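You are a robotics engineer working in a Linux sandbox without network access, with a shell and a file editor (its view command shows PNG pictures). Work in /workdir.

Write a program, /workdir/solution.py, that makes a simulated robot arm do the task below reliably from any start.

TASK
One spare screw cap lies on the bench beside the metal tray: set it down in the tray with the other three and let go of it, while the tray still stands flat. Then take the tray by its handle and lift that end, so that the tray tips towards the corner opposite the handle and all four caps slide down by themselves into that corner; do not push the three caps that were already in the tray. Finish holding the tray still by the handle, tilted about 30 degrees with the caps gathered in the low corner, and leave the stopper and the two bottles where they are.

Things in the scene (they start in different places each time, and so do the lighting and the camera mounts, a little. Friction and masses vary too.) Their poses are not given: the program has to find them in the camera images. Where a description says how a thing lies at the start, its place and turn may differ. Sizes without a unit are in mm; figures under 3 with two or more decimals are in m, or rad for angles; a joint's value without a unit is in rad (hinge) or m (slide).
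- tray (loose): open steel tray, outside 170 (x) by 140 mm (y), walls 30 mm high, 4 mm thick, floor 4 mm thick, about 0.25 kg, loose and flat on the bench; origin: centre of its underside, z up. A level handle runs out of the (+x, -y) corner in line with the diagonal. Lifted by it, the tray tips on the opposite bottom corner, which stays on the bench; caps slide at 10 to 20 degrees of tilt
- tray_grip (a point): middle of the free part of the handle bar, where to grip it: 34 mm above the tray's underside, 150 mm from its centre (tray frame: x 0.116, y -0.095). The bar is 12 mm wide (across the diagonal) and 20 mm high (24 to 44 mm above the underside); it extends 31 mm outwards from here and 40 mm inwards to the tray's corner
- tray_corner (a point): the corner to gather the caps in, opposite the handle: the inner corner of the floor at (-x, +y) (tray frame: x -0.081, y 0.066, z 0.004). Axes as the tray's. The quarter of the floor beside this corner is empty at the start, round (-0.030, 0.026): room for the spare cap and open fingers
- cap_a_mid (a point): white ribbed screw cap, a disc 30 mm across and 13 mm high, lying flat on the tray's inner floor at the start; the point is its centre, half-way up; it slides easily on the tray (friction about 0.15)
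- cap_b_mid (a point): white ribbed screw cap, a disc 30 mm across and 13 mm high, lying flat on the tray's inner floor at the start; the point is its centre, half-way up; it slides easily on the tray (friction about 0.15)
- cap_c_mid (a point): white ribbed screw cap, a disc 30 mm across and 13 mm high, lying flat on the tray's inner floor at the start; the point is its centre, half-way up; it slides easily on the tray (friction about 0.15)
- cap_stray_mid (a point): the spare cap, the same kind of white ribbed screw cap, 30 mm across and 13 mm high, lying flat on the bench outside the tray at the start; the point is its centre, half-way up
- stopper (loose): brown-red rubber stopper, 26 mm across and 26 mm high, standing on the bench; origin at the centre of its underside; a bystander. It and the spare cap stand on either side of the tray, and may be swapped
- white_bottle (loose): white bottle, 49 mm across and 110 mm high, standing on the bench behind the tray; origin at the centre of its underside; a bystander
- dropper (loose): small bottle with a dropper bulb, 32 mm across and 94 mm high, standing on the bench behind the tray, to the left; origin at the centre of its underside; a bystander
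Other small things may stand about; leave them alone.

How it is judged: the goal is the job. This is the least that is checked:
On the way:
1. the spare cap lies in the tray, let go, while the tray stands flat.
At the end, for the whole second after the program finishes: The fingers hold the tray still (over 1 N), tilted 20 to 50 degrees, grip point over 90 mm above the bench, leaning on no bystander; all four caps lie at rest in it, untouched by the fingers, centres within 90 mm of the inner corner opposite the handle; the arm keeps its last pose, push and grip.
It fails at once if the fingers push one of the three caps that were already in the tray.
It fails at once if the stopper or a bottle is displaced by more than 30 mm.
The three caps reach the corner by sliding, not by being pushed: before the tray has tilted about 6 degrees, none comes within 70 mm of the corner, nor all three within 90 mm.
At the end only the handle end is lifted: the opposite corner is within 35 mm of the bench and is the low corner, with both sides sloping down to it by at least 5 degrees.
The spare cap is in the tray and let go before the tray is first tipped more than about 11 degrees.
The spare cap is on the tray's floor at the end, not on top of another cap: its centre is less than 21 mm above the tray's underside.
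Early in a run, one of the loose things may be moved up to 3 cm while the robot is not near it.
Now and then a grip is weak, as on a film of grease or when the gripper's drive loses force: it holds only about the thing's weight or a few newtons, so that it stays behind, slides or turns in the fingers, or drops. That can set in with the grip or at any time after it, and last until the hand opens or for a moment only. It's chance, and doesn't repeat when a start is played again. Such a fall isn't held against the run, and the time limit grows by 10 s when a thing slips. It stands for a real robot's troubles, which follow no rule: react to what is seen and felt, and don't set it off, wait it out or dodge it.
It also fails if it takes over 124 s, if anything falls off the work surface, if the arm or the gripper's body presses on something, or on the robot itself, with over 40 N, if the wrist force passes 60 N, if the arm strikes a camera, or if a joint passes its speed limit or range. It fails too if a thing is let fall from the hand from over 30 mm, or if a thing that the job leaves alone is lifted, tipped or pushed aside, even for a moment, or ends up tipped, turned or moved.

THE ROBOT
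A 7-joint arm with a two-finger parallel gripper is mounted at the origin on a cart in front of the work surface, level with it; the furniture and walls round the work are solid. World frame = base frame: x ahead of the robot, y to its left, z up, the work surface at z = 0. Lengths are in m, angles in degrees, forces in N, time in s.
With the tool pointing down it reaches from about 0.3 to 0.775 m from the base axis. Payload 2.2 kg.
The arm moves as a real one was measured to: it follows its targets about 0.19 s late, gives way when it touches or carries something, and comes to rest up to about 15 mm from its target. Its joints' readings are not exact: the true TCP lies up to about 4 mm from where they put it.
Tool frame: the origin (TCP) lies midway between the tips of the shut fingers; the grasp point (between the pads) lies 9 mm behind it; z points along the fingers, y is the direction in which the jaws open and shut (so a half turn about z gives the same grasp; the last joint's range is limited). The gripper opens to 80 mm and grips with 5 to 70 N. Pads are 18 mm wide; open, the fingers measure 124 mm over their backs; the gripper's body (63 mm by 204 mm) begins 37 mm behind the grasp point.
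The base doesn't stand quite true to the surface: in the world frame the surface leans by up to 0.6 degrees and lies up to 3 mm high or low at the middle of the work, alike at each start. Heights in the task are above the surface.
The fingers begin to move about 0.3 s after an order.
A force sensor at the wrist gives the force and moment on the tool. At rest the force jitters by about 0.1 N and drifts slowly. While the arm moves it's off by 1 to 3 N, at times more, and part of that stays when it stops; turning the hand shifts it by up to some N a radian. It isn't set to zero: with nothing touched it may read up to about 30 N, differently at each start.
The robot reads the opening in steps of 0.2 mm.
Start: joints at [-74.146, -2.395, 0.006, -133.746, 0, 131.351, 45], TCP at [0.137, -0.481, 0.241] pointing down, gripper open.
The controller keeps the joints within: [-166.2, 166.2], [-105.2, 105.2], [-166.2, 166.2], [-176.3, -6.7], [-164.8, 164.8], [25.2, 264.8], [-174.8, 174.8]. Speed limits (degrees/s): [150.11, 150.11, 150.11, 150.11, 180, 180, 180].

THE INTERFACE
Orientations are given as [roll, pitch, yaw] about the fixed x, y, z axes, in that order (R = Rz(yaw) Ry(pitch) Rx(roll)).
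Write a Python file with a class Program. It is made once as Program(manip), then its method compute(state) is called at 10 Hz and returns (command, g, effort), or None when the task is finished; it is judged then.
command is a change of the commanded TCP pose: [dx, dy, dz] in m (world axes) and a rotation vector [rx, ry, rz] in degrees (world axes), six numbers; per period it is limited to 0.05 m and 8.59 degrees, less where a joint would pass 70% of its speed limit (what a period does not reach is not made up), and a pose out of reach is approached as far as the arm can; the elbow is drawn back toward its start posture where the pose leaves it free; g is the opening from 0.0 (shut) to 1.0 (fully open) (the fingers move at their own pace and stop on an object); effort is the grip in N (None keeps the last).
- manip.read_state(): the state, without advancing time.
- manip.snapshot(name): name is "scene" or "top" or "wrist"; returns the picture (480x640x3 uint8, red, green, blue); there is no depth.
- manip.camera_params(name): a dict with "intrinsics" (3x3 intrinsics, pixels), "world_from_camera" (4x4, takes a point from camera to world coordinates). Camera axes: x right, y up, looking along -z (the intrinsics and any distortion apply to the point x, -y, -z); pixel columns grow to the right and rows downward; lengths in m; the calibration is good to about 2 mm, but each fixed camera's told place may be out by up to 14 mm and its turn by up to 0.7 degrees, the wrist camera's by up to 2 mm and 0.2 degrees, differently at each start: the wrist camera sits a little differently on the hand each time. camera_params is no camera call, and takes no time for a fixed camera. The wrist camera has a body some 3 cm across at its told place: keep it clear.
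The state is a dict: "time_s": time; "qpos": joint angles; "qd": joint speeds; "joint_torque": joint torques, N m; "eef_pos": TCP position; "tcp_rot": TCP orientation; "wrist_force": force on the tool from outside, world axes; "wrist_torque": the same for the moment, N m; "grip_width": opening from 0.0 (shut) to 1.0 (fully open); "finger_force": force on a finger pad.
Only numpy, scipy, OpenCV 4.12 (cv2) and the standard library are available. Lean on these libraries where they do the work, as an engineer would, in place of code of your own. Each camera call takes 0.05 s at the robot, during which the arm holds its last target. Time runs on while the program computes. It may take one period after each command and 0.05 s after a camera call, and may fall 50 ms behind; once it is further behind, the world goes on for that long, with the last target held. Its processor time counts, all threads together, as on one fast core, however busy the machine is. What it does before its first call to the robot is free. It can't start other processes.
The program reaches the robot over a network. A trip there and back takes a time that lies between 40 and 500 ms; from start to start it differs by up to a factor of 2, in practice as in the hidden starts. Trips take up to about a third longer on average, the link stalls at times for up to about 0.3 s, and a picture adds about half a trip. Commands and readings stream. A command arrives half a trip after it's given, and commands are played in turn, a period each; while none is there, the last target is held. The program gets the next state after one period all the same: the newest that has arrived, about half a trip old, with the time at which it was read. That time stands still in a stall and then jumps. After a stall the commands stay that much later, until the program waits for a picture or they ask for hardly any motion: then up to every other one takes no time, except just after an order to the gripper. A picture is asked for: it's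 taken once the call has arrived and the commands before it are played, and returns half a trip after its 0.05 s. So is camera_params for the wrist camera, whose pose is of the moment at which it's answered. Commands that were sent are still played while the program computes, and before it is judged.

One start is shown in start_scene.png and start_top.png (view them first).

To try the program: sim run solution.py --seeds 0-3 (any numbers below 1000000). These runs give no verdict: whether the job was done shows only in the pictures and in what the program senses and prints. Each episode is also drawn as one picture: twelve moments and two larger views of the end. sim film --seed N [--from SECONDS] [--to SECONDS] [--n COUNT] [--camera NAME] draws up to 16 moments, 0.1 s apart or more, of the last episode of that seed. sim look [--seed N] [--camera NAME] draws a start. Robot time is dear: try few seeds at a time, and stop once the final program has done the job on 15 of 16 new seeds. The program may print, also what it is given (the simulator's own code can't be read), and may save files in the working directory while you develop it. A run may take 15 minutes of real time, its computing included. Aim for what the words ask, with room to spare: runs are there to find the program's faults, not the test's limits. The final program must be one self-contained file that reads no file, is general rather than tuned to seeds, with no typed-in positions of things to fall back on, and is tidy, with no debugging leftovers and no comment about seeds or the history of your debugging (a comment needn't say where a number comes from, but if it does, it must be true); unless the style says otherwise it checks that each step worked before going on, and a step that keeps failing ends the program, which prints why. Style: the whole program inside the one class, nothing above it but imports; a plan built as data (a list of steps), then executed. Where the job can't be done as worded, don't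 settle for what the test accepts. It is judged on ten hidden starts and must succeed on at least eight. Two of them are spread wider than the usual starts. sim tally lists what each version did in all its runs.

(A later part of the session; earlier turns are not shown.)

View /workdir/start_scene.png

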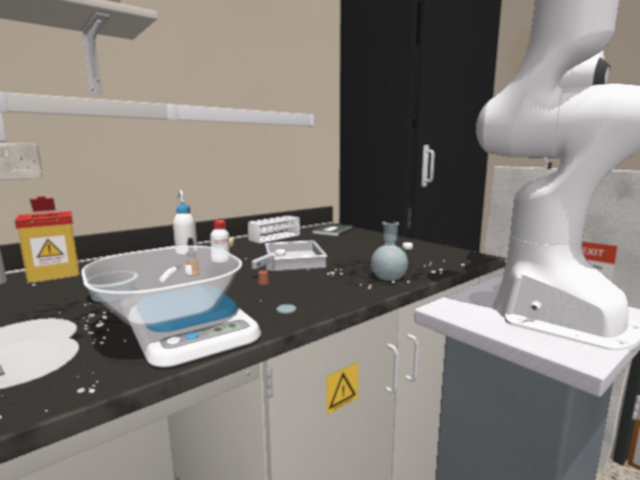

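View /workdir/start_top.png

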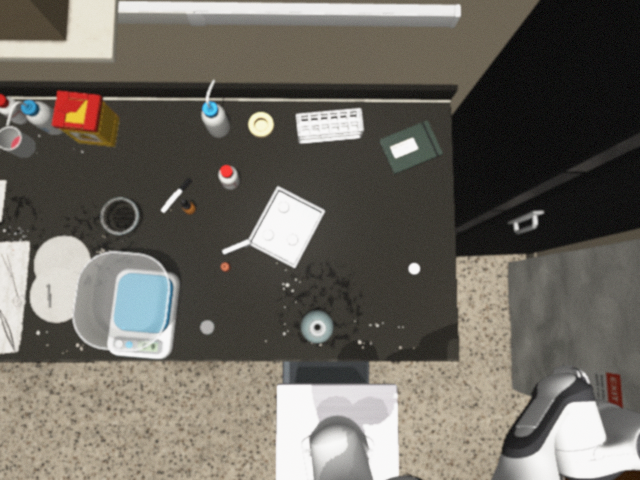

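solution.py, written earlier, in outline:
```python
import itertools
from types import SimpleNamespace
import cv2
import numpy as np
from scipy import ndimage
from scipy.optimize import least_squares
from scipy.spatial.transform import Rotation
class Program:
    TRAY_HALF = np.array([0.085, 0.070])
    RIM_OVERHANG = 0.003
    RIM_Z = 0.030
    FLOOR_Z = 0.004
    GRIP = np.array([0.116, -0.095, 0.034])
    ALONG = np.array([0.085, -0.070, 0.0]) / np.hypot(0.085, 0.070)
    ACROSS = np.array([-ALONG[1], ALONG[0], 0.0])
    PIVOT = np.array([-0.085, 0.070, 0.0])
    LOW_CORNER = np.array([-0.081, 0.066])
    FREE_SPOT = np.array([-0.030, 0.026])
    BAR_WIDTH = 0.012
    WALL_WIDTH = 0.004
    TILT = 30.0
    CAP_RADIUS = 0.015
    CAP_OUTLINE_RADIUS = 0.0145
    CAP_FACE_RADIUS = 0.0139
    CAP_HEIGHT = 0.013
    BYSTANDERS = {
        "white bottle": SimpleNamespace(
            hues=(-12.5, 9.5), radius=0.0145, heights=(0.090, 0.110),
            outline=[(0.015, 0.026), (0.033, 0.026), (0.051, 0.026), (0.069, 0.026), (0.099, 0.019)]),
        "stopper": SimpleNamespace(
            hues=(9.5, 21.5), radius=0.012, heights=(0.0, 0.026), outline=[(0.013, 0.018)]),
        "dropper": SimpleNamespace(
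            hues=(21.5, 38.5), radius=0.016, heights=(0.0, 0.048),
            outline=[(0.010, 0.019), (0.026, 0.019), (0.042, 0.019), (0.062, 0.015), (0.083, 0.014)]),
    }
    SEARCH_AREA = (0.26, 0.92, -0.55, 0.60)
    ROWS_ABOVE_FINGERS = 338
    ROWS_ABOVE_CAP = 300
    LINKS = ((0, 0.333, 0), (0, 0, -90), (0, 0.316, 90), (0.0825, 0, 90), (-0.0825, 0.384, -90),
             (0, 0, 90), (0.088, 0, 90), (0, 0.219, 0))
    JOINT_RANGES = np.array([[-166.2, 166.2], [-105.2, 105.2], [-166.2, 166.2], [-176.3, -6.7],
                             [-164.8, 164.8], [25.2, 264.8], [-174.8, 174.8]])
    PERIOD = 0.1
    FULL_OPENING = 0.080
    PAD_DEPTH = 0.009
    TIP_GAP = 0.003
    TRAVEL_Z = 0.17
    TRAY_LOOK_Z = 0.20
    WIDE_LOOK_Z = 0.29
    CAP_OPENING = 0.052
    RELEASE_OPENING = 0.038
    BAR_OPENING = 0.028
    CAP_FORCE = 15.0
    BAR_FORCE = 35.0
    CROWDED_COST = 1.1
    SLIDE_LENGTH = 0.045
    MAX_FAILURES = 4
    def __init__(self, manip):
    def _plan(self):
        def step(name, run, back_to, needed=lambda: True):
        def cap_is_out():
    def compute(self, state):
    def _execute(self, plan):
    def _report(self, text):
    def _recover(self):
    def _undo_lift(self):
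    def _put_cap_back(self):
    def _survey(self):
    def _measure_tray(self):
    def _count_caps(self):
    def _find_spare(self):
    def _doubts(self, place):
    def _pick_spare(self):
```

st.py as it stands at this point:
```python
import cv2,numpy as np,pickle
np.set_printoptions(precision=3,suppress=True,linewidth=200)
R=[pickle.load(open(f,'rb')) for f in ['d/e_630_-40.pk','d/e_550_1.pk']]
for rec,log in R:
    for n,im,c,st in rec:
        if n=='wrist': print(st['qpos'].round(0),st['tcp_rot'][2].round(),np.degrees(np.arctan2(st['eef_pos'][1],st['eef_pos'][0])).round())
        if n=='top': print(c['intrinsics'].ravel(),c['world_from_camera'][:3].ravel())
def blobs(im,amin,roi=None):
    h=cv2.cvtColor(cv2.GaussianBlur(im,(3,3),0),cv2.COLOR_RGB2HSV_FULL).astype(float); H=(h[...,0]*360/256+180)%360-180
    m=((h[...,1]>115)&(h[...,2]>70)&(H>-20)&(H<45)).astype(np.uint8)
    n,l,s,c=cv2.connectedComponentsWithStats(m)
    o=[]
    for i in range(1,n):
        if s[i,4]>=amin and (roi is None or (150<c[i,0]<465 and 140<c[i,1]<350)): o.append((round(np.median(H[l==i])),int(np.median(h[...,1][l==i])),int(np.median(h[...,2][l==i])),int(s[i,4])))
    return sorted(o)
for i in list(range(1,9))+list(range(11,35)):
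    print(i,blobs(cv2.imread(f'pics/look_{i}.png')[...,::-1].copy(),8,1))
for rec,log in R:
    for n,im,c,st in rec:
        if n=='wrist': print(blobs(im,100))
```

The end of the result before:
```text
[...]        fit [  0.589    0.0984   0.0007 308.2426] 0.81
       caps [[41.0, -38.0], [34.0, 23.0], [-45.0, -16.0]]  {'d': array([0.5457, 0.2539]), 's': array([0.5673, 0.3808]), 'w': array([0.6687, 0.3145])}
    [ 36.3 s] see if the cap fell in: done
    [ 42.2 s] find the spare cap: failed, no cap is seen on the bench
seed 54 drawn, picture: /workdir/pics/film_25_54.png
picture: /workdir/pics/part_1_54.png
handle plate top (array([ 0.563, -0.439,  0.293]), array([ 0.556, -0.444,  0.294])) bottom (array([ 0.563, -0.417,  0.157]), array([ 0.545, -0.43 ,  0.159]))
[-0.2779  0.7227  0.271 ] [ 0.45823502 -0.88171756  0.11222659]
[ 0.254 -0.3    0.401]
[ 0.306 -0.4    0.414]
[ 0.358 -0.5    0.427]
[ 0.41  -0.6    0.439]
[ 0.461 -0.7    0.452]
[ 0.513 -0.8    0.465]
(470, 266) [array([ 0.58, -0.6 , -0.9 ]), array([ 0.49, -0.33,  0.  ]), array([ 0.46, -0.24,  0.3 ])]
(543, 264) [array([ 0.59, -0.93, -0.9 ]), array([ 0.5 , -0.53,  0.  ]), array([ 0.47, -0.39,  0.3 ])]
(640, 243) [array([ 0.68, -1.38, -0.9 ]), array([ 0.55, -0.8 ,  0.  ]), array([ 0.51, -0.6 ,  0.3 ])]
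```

```bash
cd /workdir; awk '/^seed 50:/,/^seed 50 drawn/' b3.out | grep -vE "caps \[" | cut -c1-200; awk '/^seed 48:/,/^seed 48 drawn/' b3.out | grep -vE "caps \[" | sed -n 8,18p| cut -c1-200; python3 - <<'E'
import numpy as np,pickle,re,cv2
np.set_printoptions(precision=3,suppress=True,linewidth=200)
f=re.findall(r'd/r_\S+',open('b3.out').read().split('seed 50:')[1])[0]
rec,log=pickle.load(open(f,'rb'))
for l in log:
    if abs(l[0]['qd']).max()>90 or 30<l[0]['time_s']<37 and round(l[0]['time_s']*10)%3==0: print(round(l[0]['time_s'],1),l[0]['qpos'].round(),abs(l[0]['qd']).max().round(),l[1],(l[0]['eef_pos']-l[1][:3])*1e3,l[0]['wrist_force'].round(1))
R=[pickle.load(open(f,'rb'))[0] for f in ['d/e_630_-40.pk','d/e_550_1.pk']]
g=lambda i:(255*(i/255.)**0.5).astype(np.uint8)
ims=[g(R[0][2][1]),g(R[0][3][1]),g(R[0][0][1]),g(R[1][2][1]),g(R[0][1][1]),rec[3][0][0]]
cv2.imwrite('m.png',np.vstack([np.hstack(ims[:3]),np.hstack(ims[3:])])[...,::-1])
E
```

View /workdir/m.png

```text
seed 50: ran (97.32 s, 1.5 s of it while the program computed)
  peaks (forces smoothed over 0.04 s; joint_speed as a share of its limit): {'wrist_N': 5.1, 'joint_speed': 0.71}
  printed:
       top [ 0.492  0.154  0.    40.   ]
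    [  1.0 s] survey the bench: done
       fit [ 0.5109  0.1601  0.0032 40.1246] 0.98
    [  7.0 s] measure the tray: done
       fit [ 0.5422 -0.2398  0.0063] 1.0
    [ 10.8 s] find the spare cap: done
       choose cost 0.00 (0.00) room 0.252
       fit [ 0.5435 -0.2338 -0.0005] 1.0
       fingers 20.5 [  0.5435  -0.2338   0.0025 -70.       0.       0.    ] err [-0.0578  0.1247 -0.644  -0.0592  0.0433 -0.3855] w 29.4 F 9.0 [ 0.1282  0.1141 -0.1477]
    [ 23.4 s] pick up the spare cap: done
       choose cost 1.63 (1.63) room 0.008
       fit [ 0.5116  0.1608  0.0025 40.2711] 0.78
       choose cost 1.54 (1.54) room 0.009
       fingers 38.0 [ 0.4713  0.1542  0.0095 84.      0.      0.    ] err [-0.6111  0.7212 -0.4649  0.5856  0.237  -0.0038] w 38.0 F 0.0 [-0.1965  0.0116  0.065 ]
    [ 39.6 s] set the cap in the tray: done
       fit [ 0.5115  0.1615  0.0028 40.1533] 0.93
    [ 41.9 s] check that the cap is in: done
       choose None
       choose cost 0.68 (0.68) room 0.016
       choose cost 0.81 (0.81) room 0.003
    [ 41.9 s] the handle is crowded: sliding the tray aside
       fingers 50.0 [ 0.5434  0.0981  0.0188 40.1533  0.      0.    ] err [ 0.2891 -1.2846 -0.6279 -0.0676 -0.0121  0.4454] w 3.9 F 15.0 [-0.4526  0.5072 -0.3734]
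       fingers 53.9 [ 0.4984  0.0981  0.0188 40.1533  0.      0.    ] err [-6.5775 -1.0153  3.4609 -0.3981 -0.109   0.3022] w 28.0 F 0.0 [-1.3967  0.1948 -4.1768]
       fit [ 0.4847  0.1585  0.0025 39.1912] 0.63
       choose cost 1.16 (1.16) room 0.009
    [ 58.0 s] see to room at the handle: done
       fit [-0.0027  0.0022] 0.37
       fingers 70.0 [  0.6157   0.1605   0.0356 179.7187  40.       0.    ] err [-0.1389 -0.1599 -0.8697  0.0817  0.0689 -0.0961] w 11.7 F 35.0 [-0.3767 -0.3678  0.0661]
    [ 70.2 s] grip the handle: done
    [ 77.6 s] tip the tray: done
    [ 78.4 s] check that the caps slid: done
    [ 80.3 s] hold the tray still: done
       END 80.2833 [  16.   17.    4. -138. -153.  132.   32.] [-0.309   0.1277  3.3001  0.2711  0.0403 -0.1262]
       w 11.657142857142857 35.00101625919342
       fingers 87.9 [  0.6157   0.1605   0.0356 179.7187  40.      -0.    ] err [ 6.7839 -0.6999 -7.9001 -0.5567  0.9498 -0.8975] w 28.0 F 0.0 [0.2293 0.3007 1.9228]
       fit [ 0.4763  0.1616  0.0027 39.541 ] 0.66
       fit [ 0.4782  0.1598  0.003  39.3109] 0.86
       FINAL [0.0475 0.0635 0.0478 0.022 ]
    d/r_492_153.pk
seed 50 drawn, picture: /workdir/pics/film_27_50.png
       fit [0.5457 0.3476 0.0019] 1.0
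    [ 10.1 s] find the spare cap: done
       choose cost 0.40 (0.40) room 0.025
       fit [0.5368 0.3557 0.0027] 1.0
       fingers 23.9 [  0.5368   0.3557   0.0057 180.       0.       0.    ] err [-0.0236  0.0335 -0.6775 -0.0807 -0.0689  0.019 ] w 29.2 F 15.0 [ 0.0658 -0.1298  0.2295]
    [ 26.7 s] pick up the spare cap: done
       choose cost 0.46 (0.46) room 0.016
       fit [  0.5425  -0.0355   0.0004 292.27  ] 0.89
       choose cost 0.45 (0.45) room 0.016
       fingers 40.3 [  0.5506   0.0002   0.0074 168.       0.       0.    ] err [ 1.2861 -1.0911 -0.718  -0.5896 -0.011   0.2389] w 38.0 F 0.0 [-0.2879  0.0718 -0.0297]
    [ 41.9 s] set the cap in the tray: done
30.0 [   4.    5.   14. -138.   -2.  142.  -21.] 7.0 [ 0.471  0.154  0.07  84.     0.     0.   ] [-2.322 -0.976 96.82 ] [-6.8  8.5  0.7]
30.3 [   6.    6.   12. -139.   -2.  146.  -21.] 19.0 [ 0.471  0.154  0.044 84.     0.     0.   ] [ -5.954  -2.614 104.597] [-7.2  8.1  0.5]
31.2 [  10.   21.    7. -139.   -4.  159.  -19.] 3.0 [ 0.471  0.154  0.041 84.     0.     0.   ] [-11.182  -2.902   6.17 ] [-6.6  8.5  0. ]
31.5 [  10.   21.    7. -139.   -4.  159.  -19.] 0.0 [ 0.471  0.154  0.041 84.     0.     0.   ] [-9.431 -2.292  6.558] [-6.5  8.4  0.6]
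32.1 [  11.   21.    6. -139.   -4.  159.  -19.] 3.0 [ 0.471  0.154  0.041 84.     0.     0.   ] [-9.234 -2.865  6.349] [-7.2  8.2  0.3]
32.4 [  13.   22.    4. -138.   -4.  160.  -18.] 3.0 [ 0.471  0.154  0.041 84.     0.     0.   ] [-2.522 -0.506  3.213] [-6.8  8.1  0.4]
32.7 [  13.   22.    4. -137.   -4.  160.  -18.] 0.0 [ 0.471  0.154  0.041 84.     0.     0.   ] [-1.585 -0.301  1.666] [-6.6  7.9 -0.3]
33.3 [  14.   22.    4. -137.   -4.  160.  -18.] 2.0 [ 0.471  0.154  0.041 84.     0.     0.   ] [-1.263 -0.836  1.605] [-6.9  8.2 -0.1]
33.6 [  14.   23.    3. -137.   -4.  160.  -18.] 1.0 [ 0.471  0.154  0.041 84.     0.     0.   ] [-0.195 -0.707  0.832] [-6.7  8.1  0.3]
33.9 [  14.   23.    3. -137.   -4.  160.  -18.] 0.0 [ 0.471  0.154  0.025 84.     0.     0.   ] [ 0.009 -0.725 16.587] [-6.8  8.1  0.2]
34.8 [  15.   25.    2. -137.   -4.  162.  -18.] 5.0 [ 0.471  0.154  0.022 84.     0.     0.   ] [-1.055 -1.272  1.197] [-6.4  7.9 -0. ]
35.1 [  15.   26.    2. -136.   -4.  162.  -18.] 0.0 [ 0.471  0.154  0.022 84.     0.     0.   ] [ 0.481 -0.827 -0.418] [-7.   8.2  0.5]
35.4 [  15.   26.    2. -136.   -4.  162.  -18.] 1.0 [ 0.471  0.154  0.016 84.     0.     0.   ] [ 0.762 -0.86   6.204] [-6.6  8.1  0.6]
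35.7 [  16.   26.    2. -136.   -4.  162.  -18.] 1.0 [ 0.471  0.154  0.009 84.     0.     0.   ] [ 0.766 -0.939 12.67 ] [-6.7  8.2  0.6]
36.3 [  16.   27.    1. -136.   -4.  163.  -18.] 5.0 [ 0.471  0.154  0.009 84.     0.     0.   ] [-0.295 -1.235  4.853] [-7.   8.6  0.2]
36.6 [  16.   28.    1. -136.   -4.  164.  -18.] 1.0 [ 0.471  0.154  0.009 84.     0.     0.   ] [ 0.008 -1.055  0.188] [-7.   8.   0.4]
90.5 [  -8.    7.   20. -139. -101.  171.  -25.] 110.0 [  0.502   0.161   0.197 179.719   3.486   0.   ] [  2.274   2.575 -21.489] [-7.   8.3  0.3]
90.6 [  -8.    7.   19. -140.  -90.  171.  -36.] 122.0 [  0.502   0.161   0.199 179.719   0.932   0.   ] [  3.619   3.645 -21.778] [-6.9  8.9  0.2]
90.7 [  -8.    6.   19. -141.  -79.  172.  -47.] 124.0 [  0.502   0.161   0.2   179.719   0.      0.   ] [  5.304   4.299 -20.381] [-6.7  8.1 -0.7]
```

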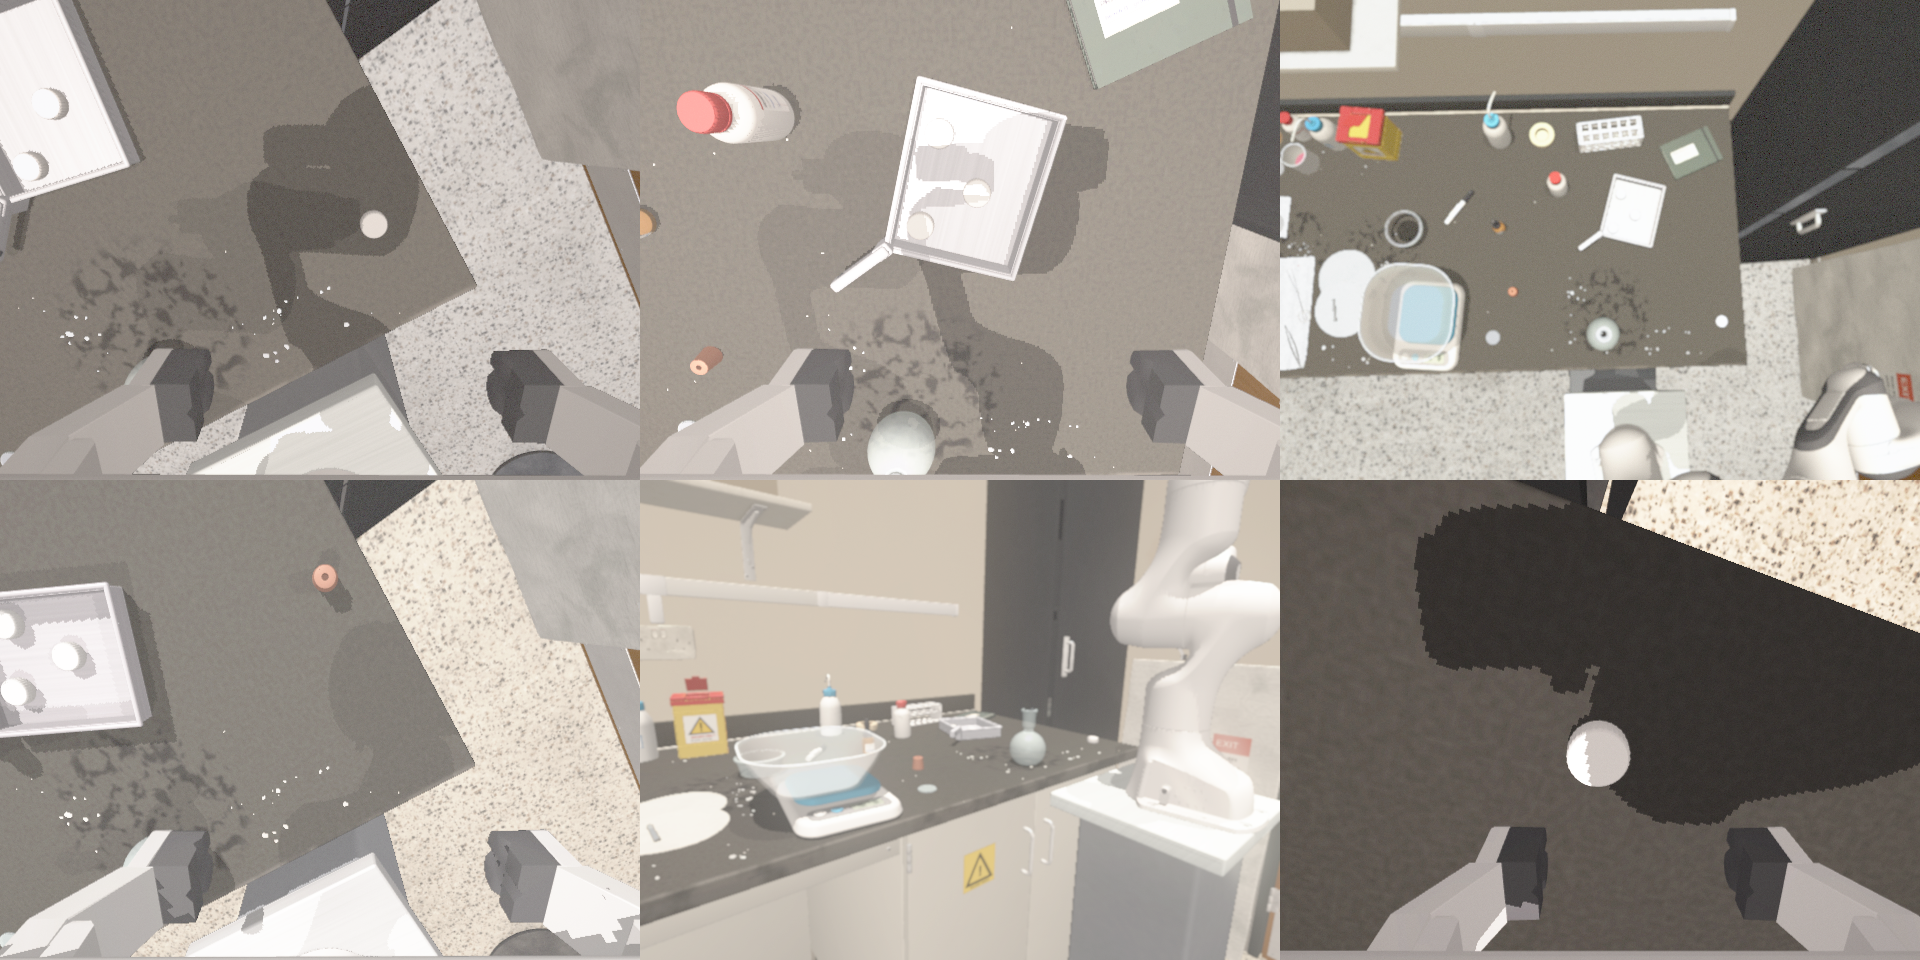

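```bash
cd /workdir; python3 - <<'E'
import numpy as np,pickle,re,cv2,glob
from solution import Program
from scipy.spatial.transform import Rotation as Rot
np.set_printoptions(precision=1,suppress=True,linewidth=200)
R=[pickle.load(open(f,'rb'))[0] for f in ['d/e_630_-40.pk','d/e_550_1.pk']]
rec,log=pickle.load(open('d/r_492_153.pk','rb'))
def ray(K,T,u):
    d=T[:3,:3]@np.array([(u[0]-K[0,2])/K[0,0],-(u[1]-K[1,2])/K[1,1],-1]);return T[:3,3],d
L=[ray(r[2]['intrinsics'],r[2]['world_from_camera'],u) for r,u in ((R[0][2],(344,18)),(R[1][2],(344,18)),(R[0][0],(550,191)),(R[0][1],(416,140)))]+[ray(rec[3][0][1],rec[3][0][2],(328,15))]
A=np.array([[-d[1],d[0]]/np.hypot(*d[:2]) for o,d in L]);b=np.array([a@o[:2] for a,(o,d) in zip(A,L)]);x=np.linalg.lstsq(A,b,rcond=None)[0];print('corner',x*1e3,(A@x-b)*1e3)
o,d=ray(R[0][1][2]['intrinsics'],R[0][1][2]['world_from_camera'],(344,100));print('rear edge',[(o+d*(X-o[0])/d[0])*1e3 for X in (.96,1.)])
o,d=ray(R[0][2][2]['intrinsics'],R[0][2][2]['world_from_camera'],(358,62));print('bench edge',(o-d*o[2]/d[2])*1e3)
for f in glob.glob('d/r_*.pk'):
    rec,log=pickle.load(open(f,'rb'))
    held=[k for k,r in enumerate(rec) if r[0][3]==300]
    if not held: continue
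    k=held[-1];P=Program(None);P.tray=rec[k][2];v=P._make_view(*rec[k][0]);P._track_tray(v);c0=P._find_tray_caps(v);T=P.tray
    rel=[l for l in log if l[0]['time_s']>rec[k][1] and l[0]['grip_width']>.42][0]
    Rh=Rot.from_euler('xyz',rel[0]['tcp_rot'],degrees=True)
    plan=P._world_to_tray(rel[0]['eef_pos'][:2]-.005*Rh.apply([0,0,1])[:2])
    v2=P._make_view(*rec[k+1][0]);P._track_tray(v2);c=P._find_tray_caps(v2);e=c[np.linalg.norm(c-plan,axis=1).argmin()]-plan
    w=Rot.from_euler('z',T[3],degrees=True).apply([*e,0]);az=np.arctan2(T[1],T[0])
    im=cv2.cvtColor(rec[k][0][0],cv2.COLOR_RGB2GRAY)
    print(f,'rad/tan',Rot.from_euler('z',-az).apply(w)[:2]*1e3,'hand',Rh.inv().apply(w)[:2]*1e3,'yaw',rel[1][3].round(),rel[1][4],'pick yaw',rec[k-1][3][3].round(), 'moved',max(np.linalg.norm(c-q,axis=1).min() for q in c0).round(4))
E
```

```text
corner [ 576.8 -383.4] [-1.3 -1.3 12.7 -4.8 -5.7]
rear edge [array([ 960. , -382.4,  552.6]), array([1000. , -418.6,  561.2])]
bench edge [ 493.  -334.8    0. ]
Traceback (most recent call last):
  File "<stdin>", line 18, in <module>
IndexError: list index out of range
```

```bash
cd /workdir; cat > pe.py <<'E'
import numpy as np,pickle,re,cv2,glob
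from solution import Program
from scipy.spatial.transform import Rotation as Rot
np.set_printoptions(precision=1,suppress=True,linewidth=200)
ims=[]
for f in glob.glob('d/r_*.pk'):
    rec,log=pickle.load(open(f,'rb'))
    held=[k for k,r in enumerate(rec) if r[0][3]==300 and r[3][2]>.19]
    if not held: continue
    k=held[-1];P=Program(None);P.tray=rec[k][2];v=P._make_view(*rec[k][0]);P._track_tray(v);c0=P._find_tray_caps(v);T=P.tray
    rel=[l for l in log if l[0]['time_s']>rec[k][1] and l[0]['grip_width']>.42]
    if not rel or rel[0][1][2]>.02: continue
    rel=rel[0];k2=[j for j,r in enumerate(rec) if r[1]>rel[0]['time_s']][0]
    Rh=Rot.from_euler('xyz',rel[0]['tcp_rot'],degrees=True)
    plan=P._world_to_tray(rel[0]['eef_pos'][:2]-.005*Rh.apply([0,0,1])[:2])
    v2=P._make_view(*rec[k2][0]);P._track_tray(v2);c=P._find_tray_caps(v2);got=c[np.linalg.norm(c-plan,axis=1).argmin()];e=got-plan
    w=Rot.from_euler('z',T[3],degrees=True).apply([*e,0]);az=np.arctan2(T[1],T[0])
    print(f,'rad/tan',Rot.from_euler('z',-az).apply(w)[:2]*1e3,'hand',Rh.inv().apply(w)[:2]*1e3,'yaw',rel[1][3].round(),rel[1][4],'pick yaw',rec[k-1][3][3].round(), 'moved',max(np.linalg.norm(c-q,axis=1).min() for q in c0).round(4),'gap',(np.sort(np.linalg.norm(c-got,axis=1))[1]*1e3-30).round())
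    im=rec[k][0][0][280:480,250:450,::-1].copy();cv2.putText(im,str(Rh.inv().apply(w)[:2]*1e3),(0,195),0,.6,(0,255,0),2);ims.append(im)
while len(ims)%6: ims.append(ims[0]*0)
cv2.imwrite('m.png',np.vstack([np.hstack(ims[i:i+6]) for i in range(0,len(ims),6)]))
E
python3 pe.py
```

View /workdir/m.png

```text
Traceback (most recent call last):
  File "/workdir/pe.py", line 21, in <module>
    cv2.imwrite('m.png',np.vstack([np.hstack(ims[i:i+6]) for i in range(0,len(ims),6)]))
                        ~~~~~~~~~^^^^^^^^^^^^^^^^^^^^^^^^^^^^^^^^^^^^^^^^^^^^^^^^^^^^^^
ValueError: need at least one array to concatenate
```

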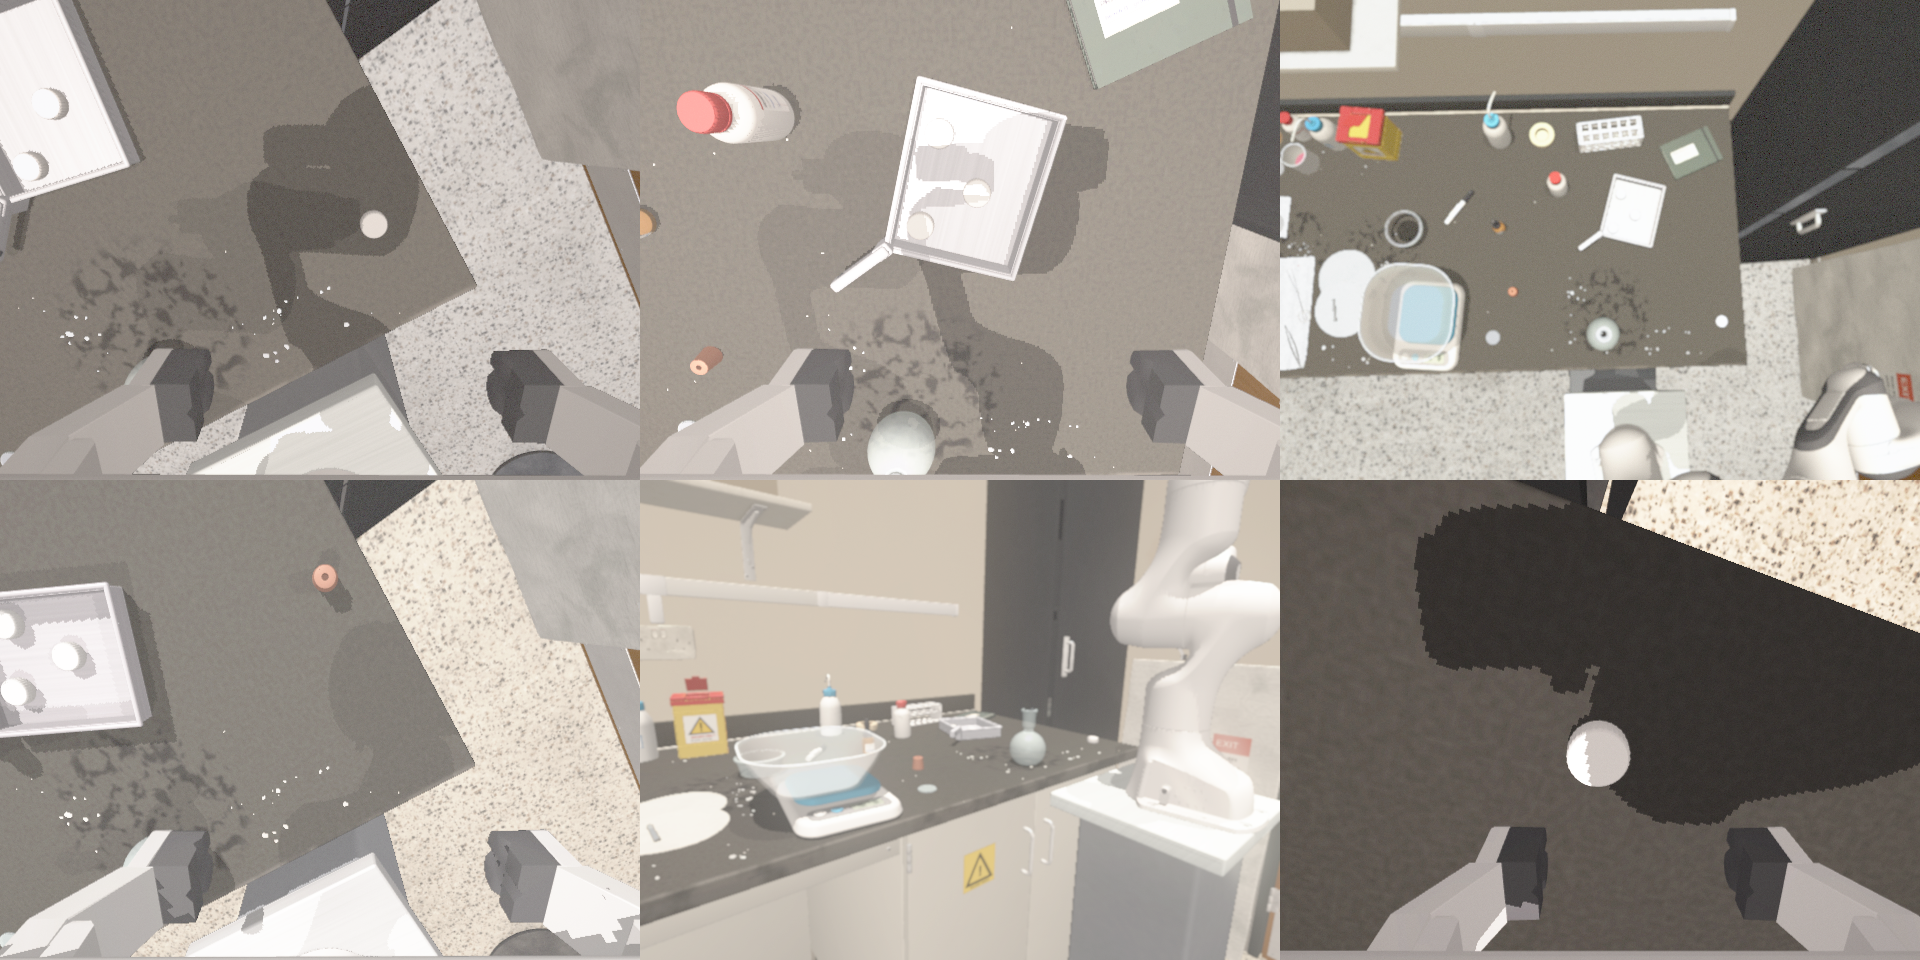

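```bash
cd /workdir; sed -i 's/k=held\[-1\]/k=held[0]/' pe.py; python3 pe.py
```

View /workdir/m.png

```text
d/r_552_-42.pk rad/tan [-1.8 -6.1] hand [ 0.8 -6.3] yaw 168.0 0.0 pick yaw 180.0 moved 0.0007 gap 21.0
d/r_512_-34.pk rad/tan [ 2.7 -3.3] hand [-2.5  3.4] yaw 72.0 0.0 pick yaw 70.0 moved 0.0017 gap 3.0
d/r_492_153.pk rad/tan [ 2.9 -8.4] hand [-6.5  6. ] yaw 84.0 0.0 pick yaw -70.0 moved 0.0008 gap 3.0
d/r_636_18.pk rad/tan [ 0.7 -7.3] hand [-5.9  4.4] yaw 60.0 0.0 pick yaw -80.0 moved 0.0011 gap 11.0
d/r_592_-10.pk rad/tan [ 0.7 -6.4] hand [-0.9  6.4] yaw 12.0 0.0 pick yaw -70.0 moved 0.0008 gap 21.0
d/r_576_97.pk rad/tan [2.1 0.2] hand [0.7 2. ] yaw 84.0 12.0 pick yaw 150.0 moved 0.0024 gap 6.0
d/r_404_225.pk rad/tan [ 1.6 -4.6] hand [-4.7  1.3] yaw 120.0 0.0 pick yaw 80.0 moved 0.0011 gap 11.0
Traceback (most recent call last):
  File "/workdir/pe.py", line 10, in <module>
    k=held[0];P=Program(None);P.tray=rec[k][2];v=P._make_view(*rec[k][0]);P._track_tray(v);c0=P._find_tray_caps(v);T=P.tray
                                                                          ~~~~~~~~~~~~~^^^
  File "/workdir/solution.py", line 982, in _track_tray
    rough = self._search_tray(view, self._square(self.tray, 0.07), self.tray[3] + np.arange(-27, 28, 3), 0.002)
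  File "/workdir/solution.py", line 978, in _search_tray
    raise RuntimeError("the tray is not seen")
RuntimeError: the tray is not seen
```

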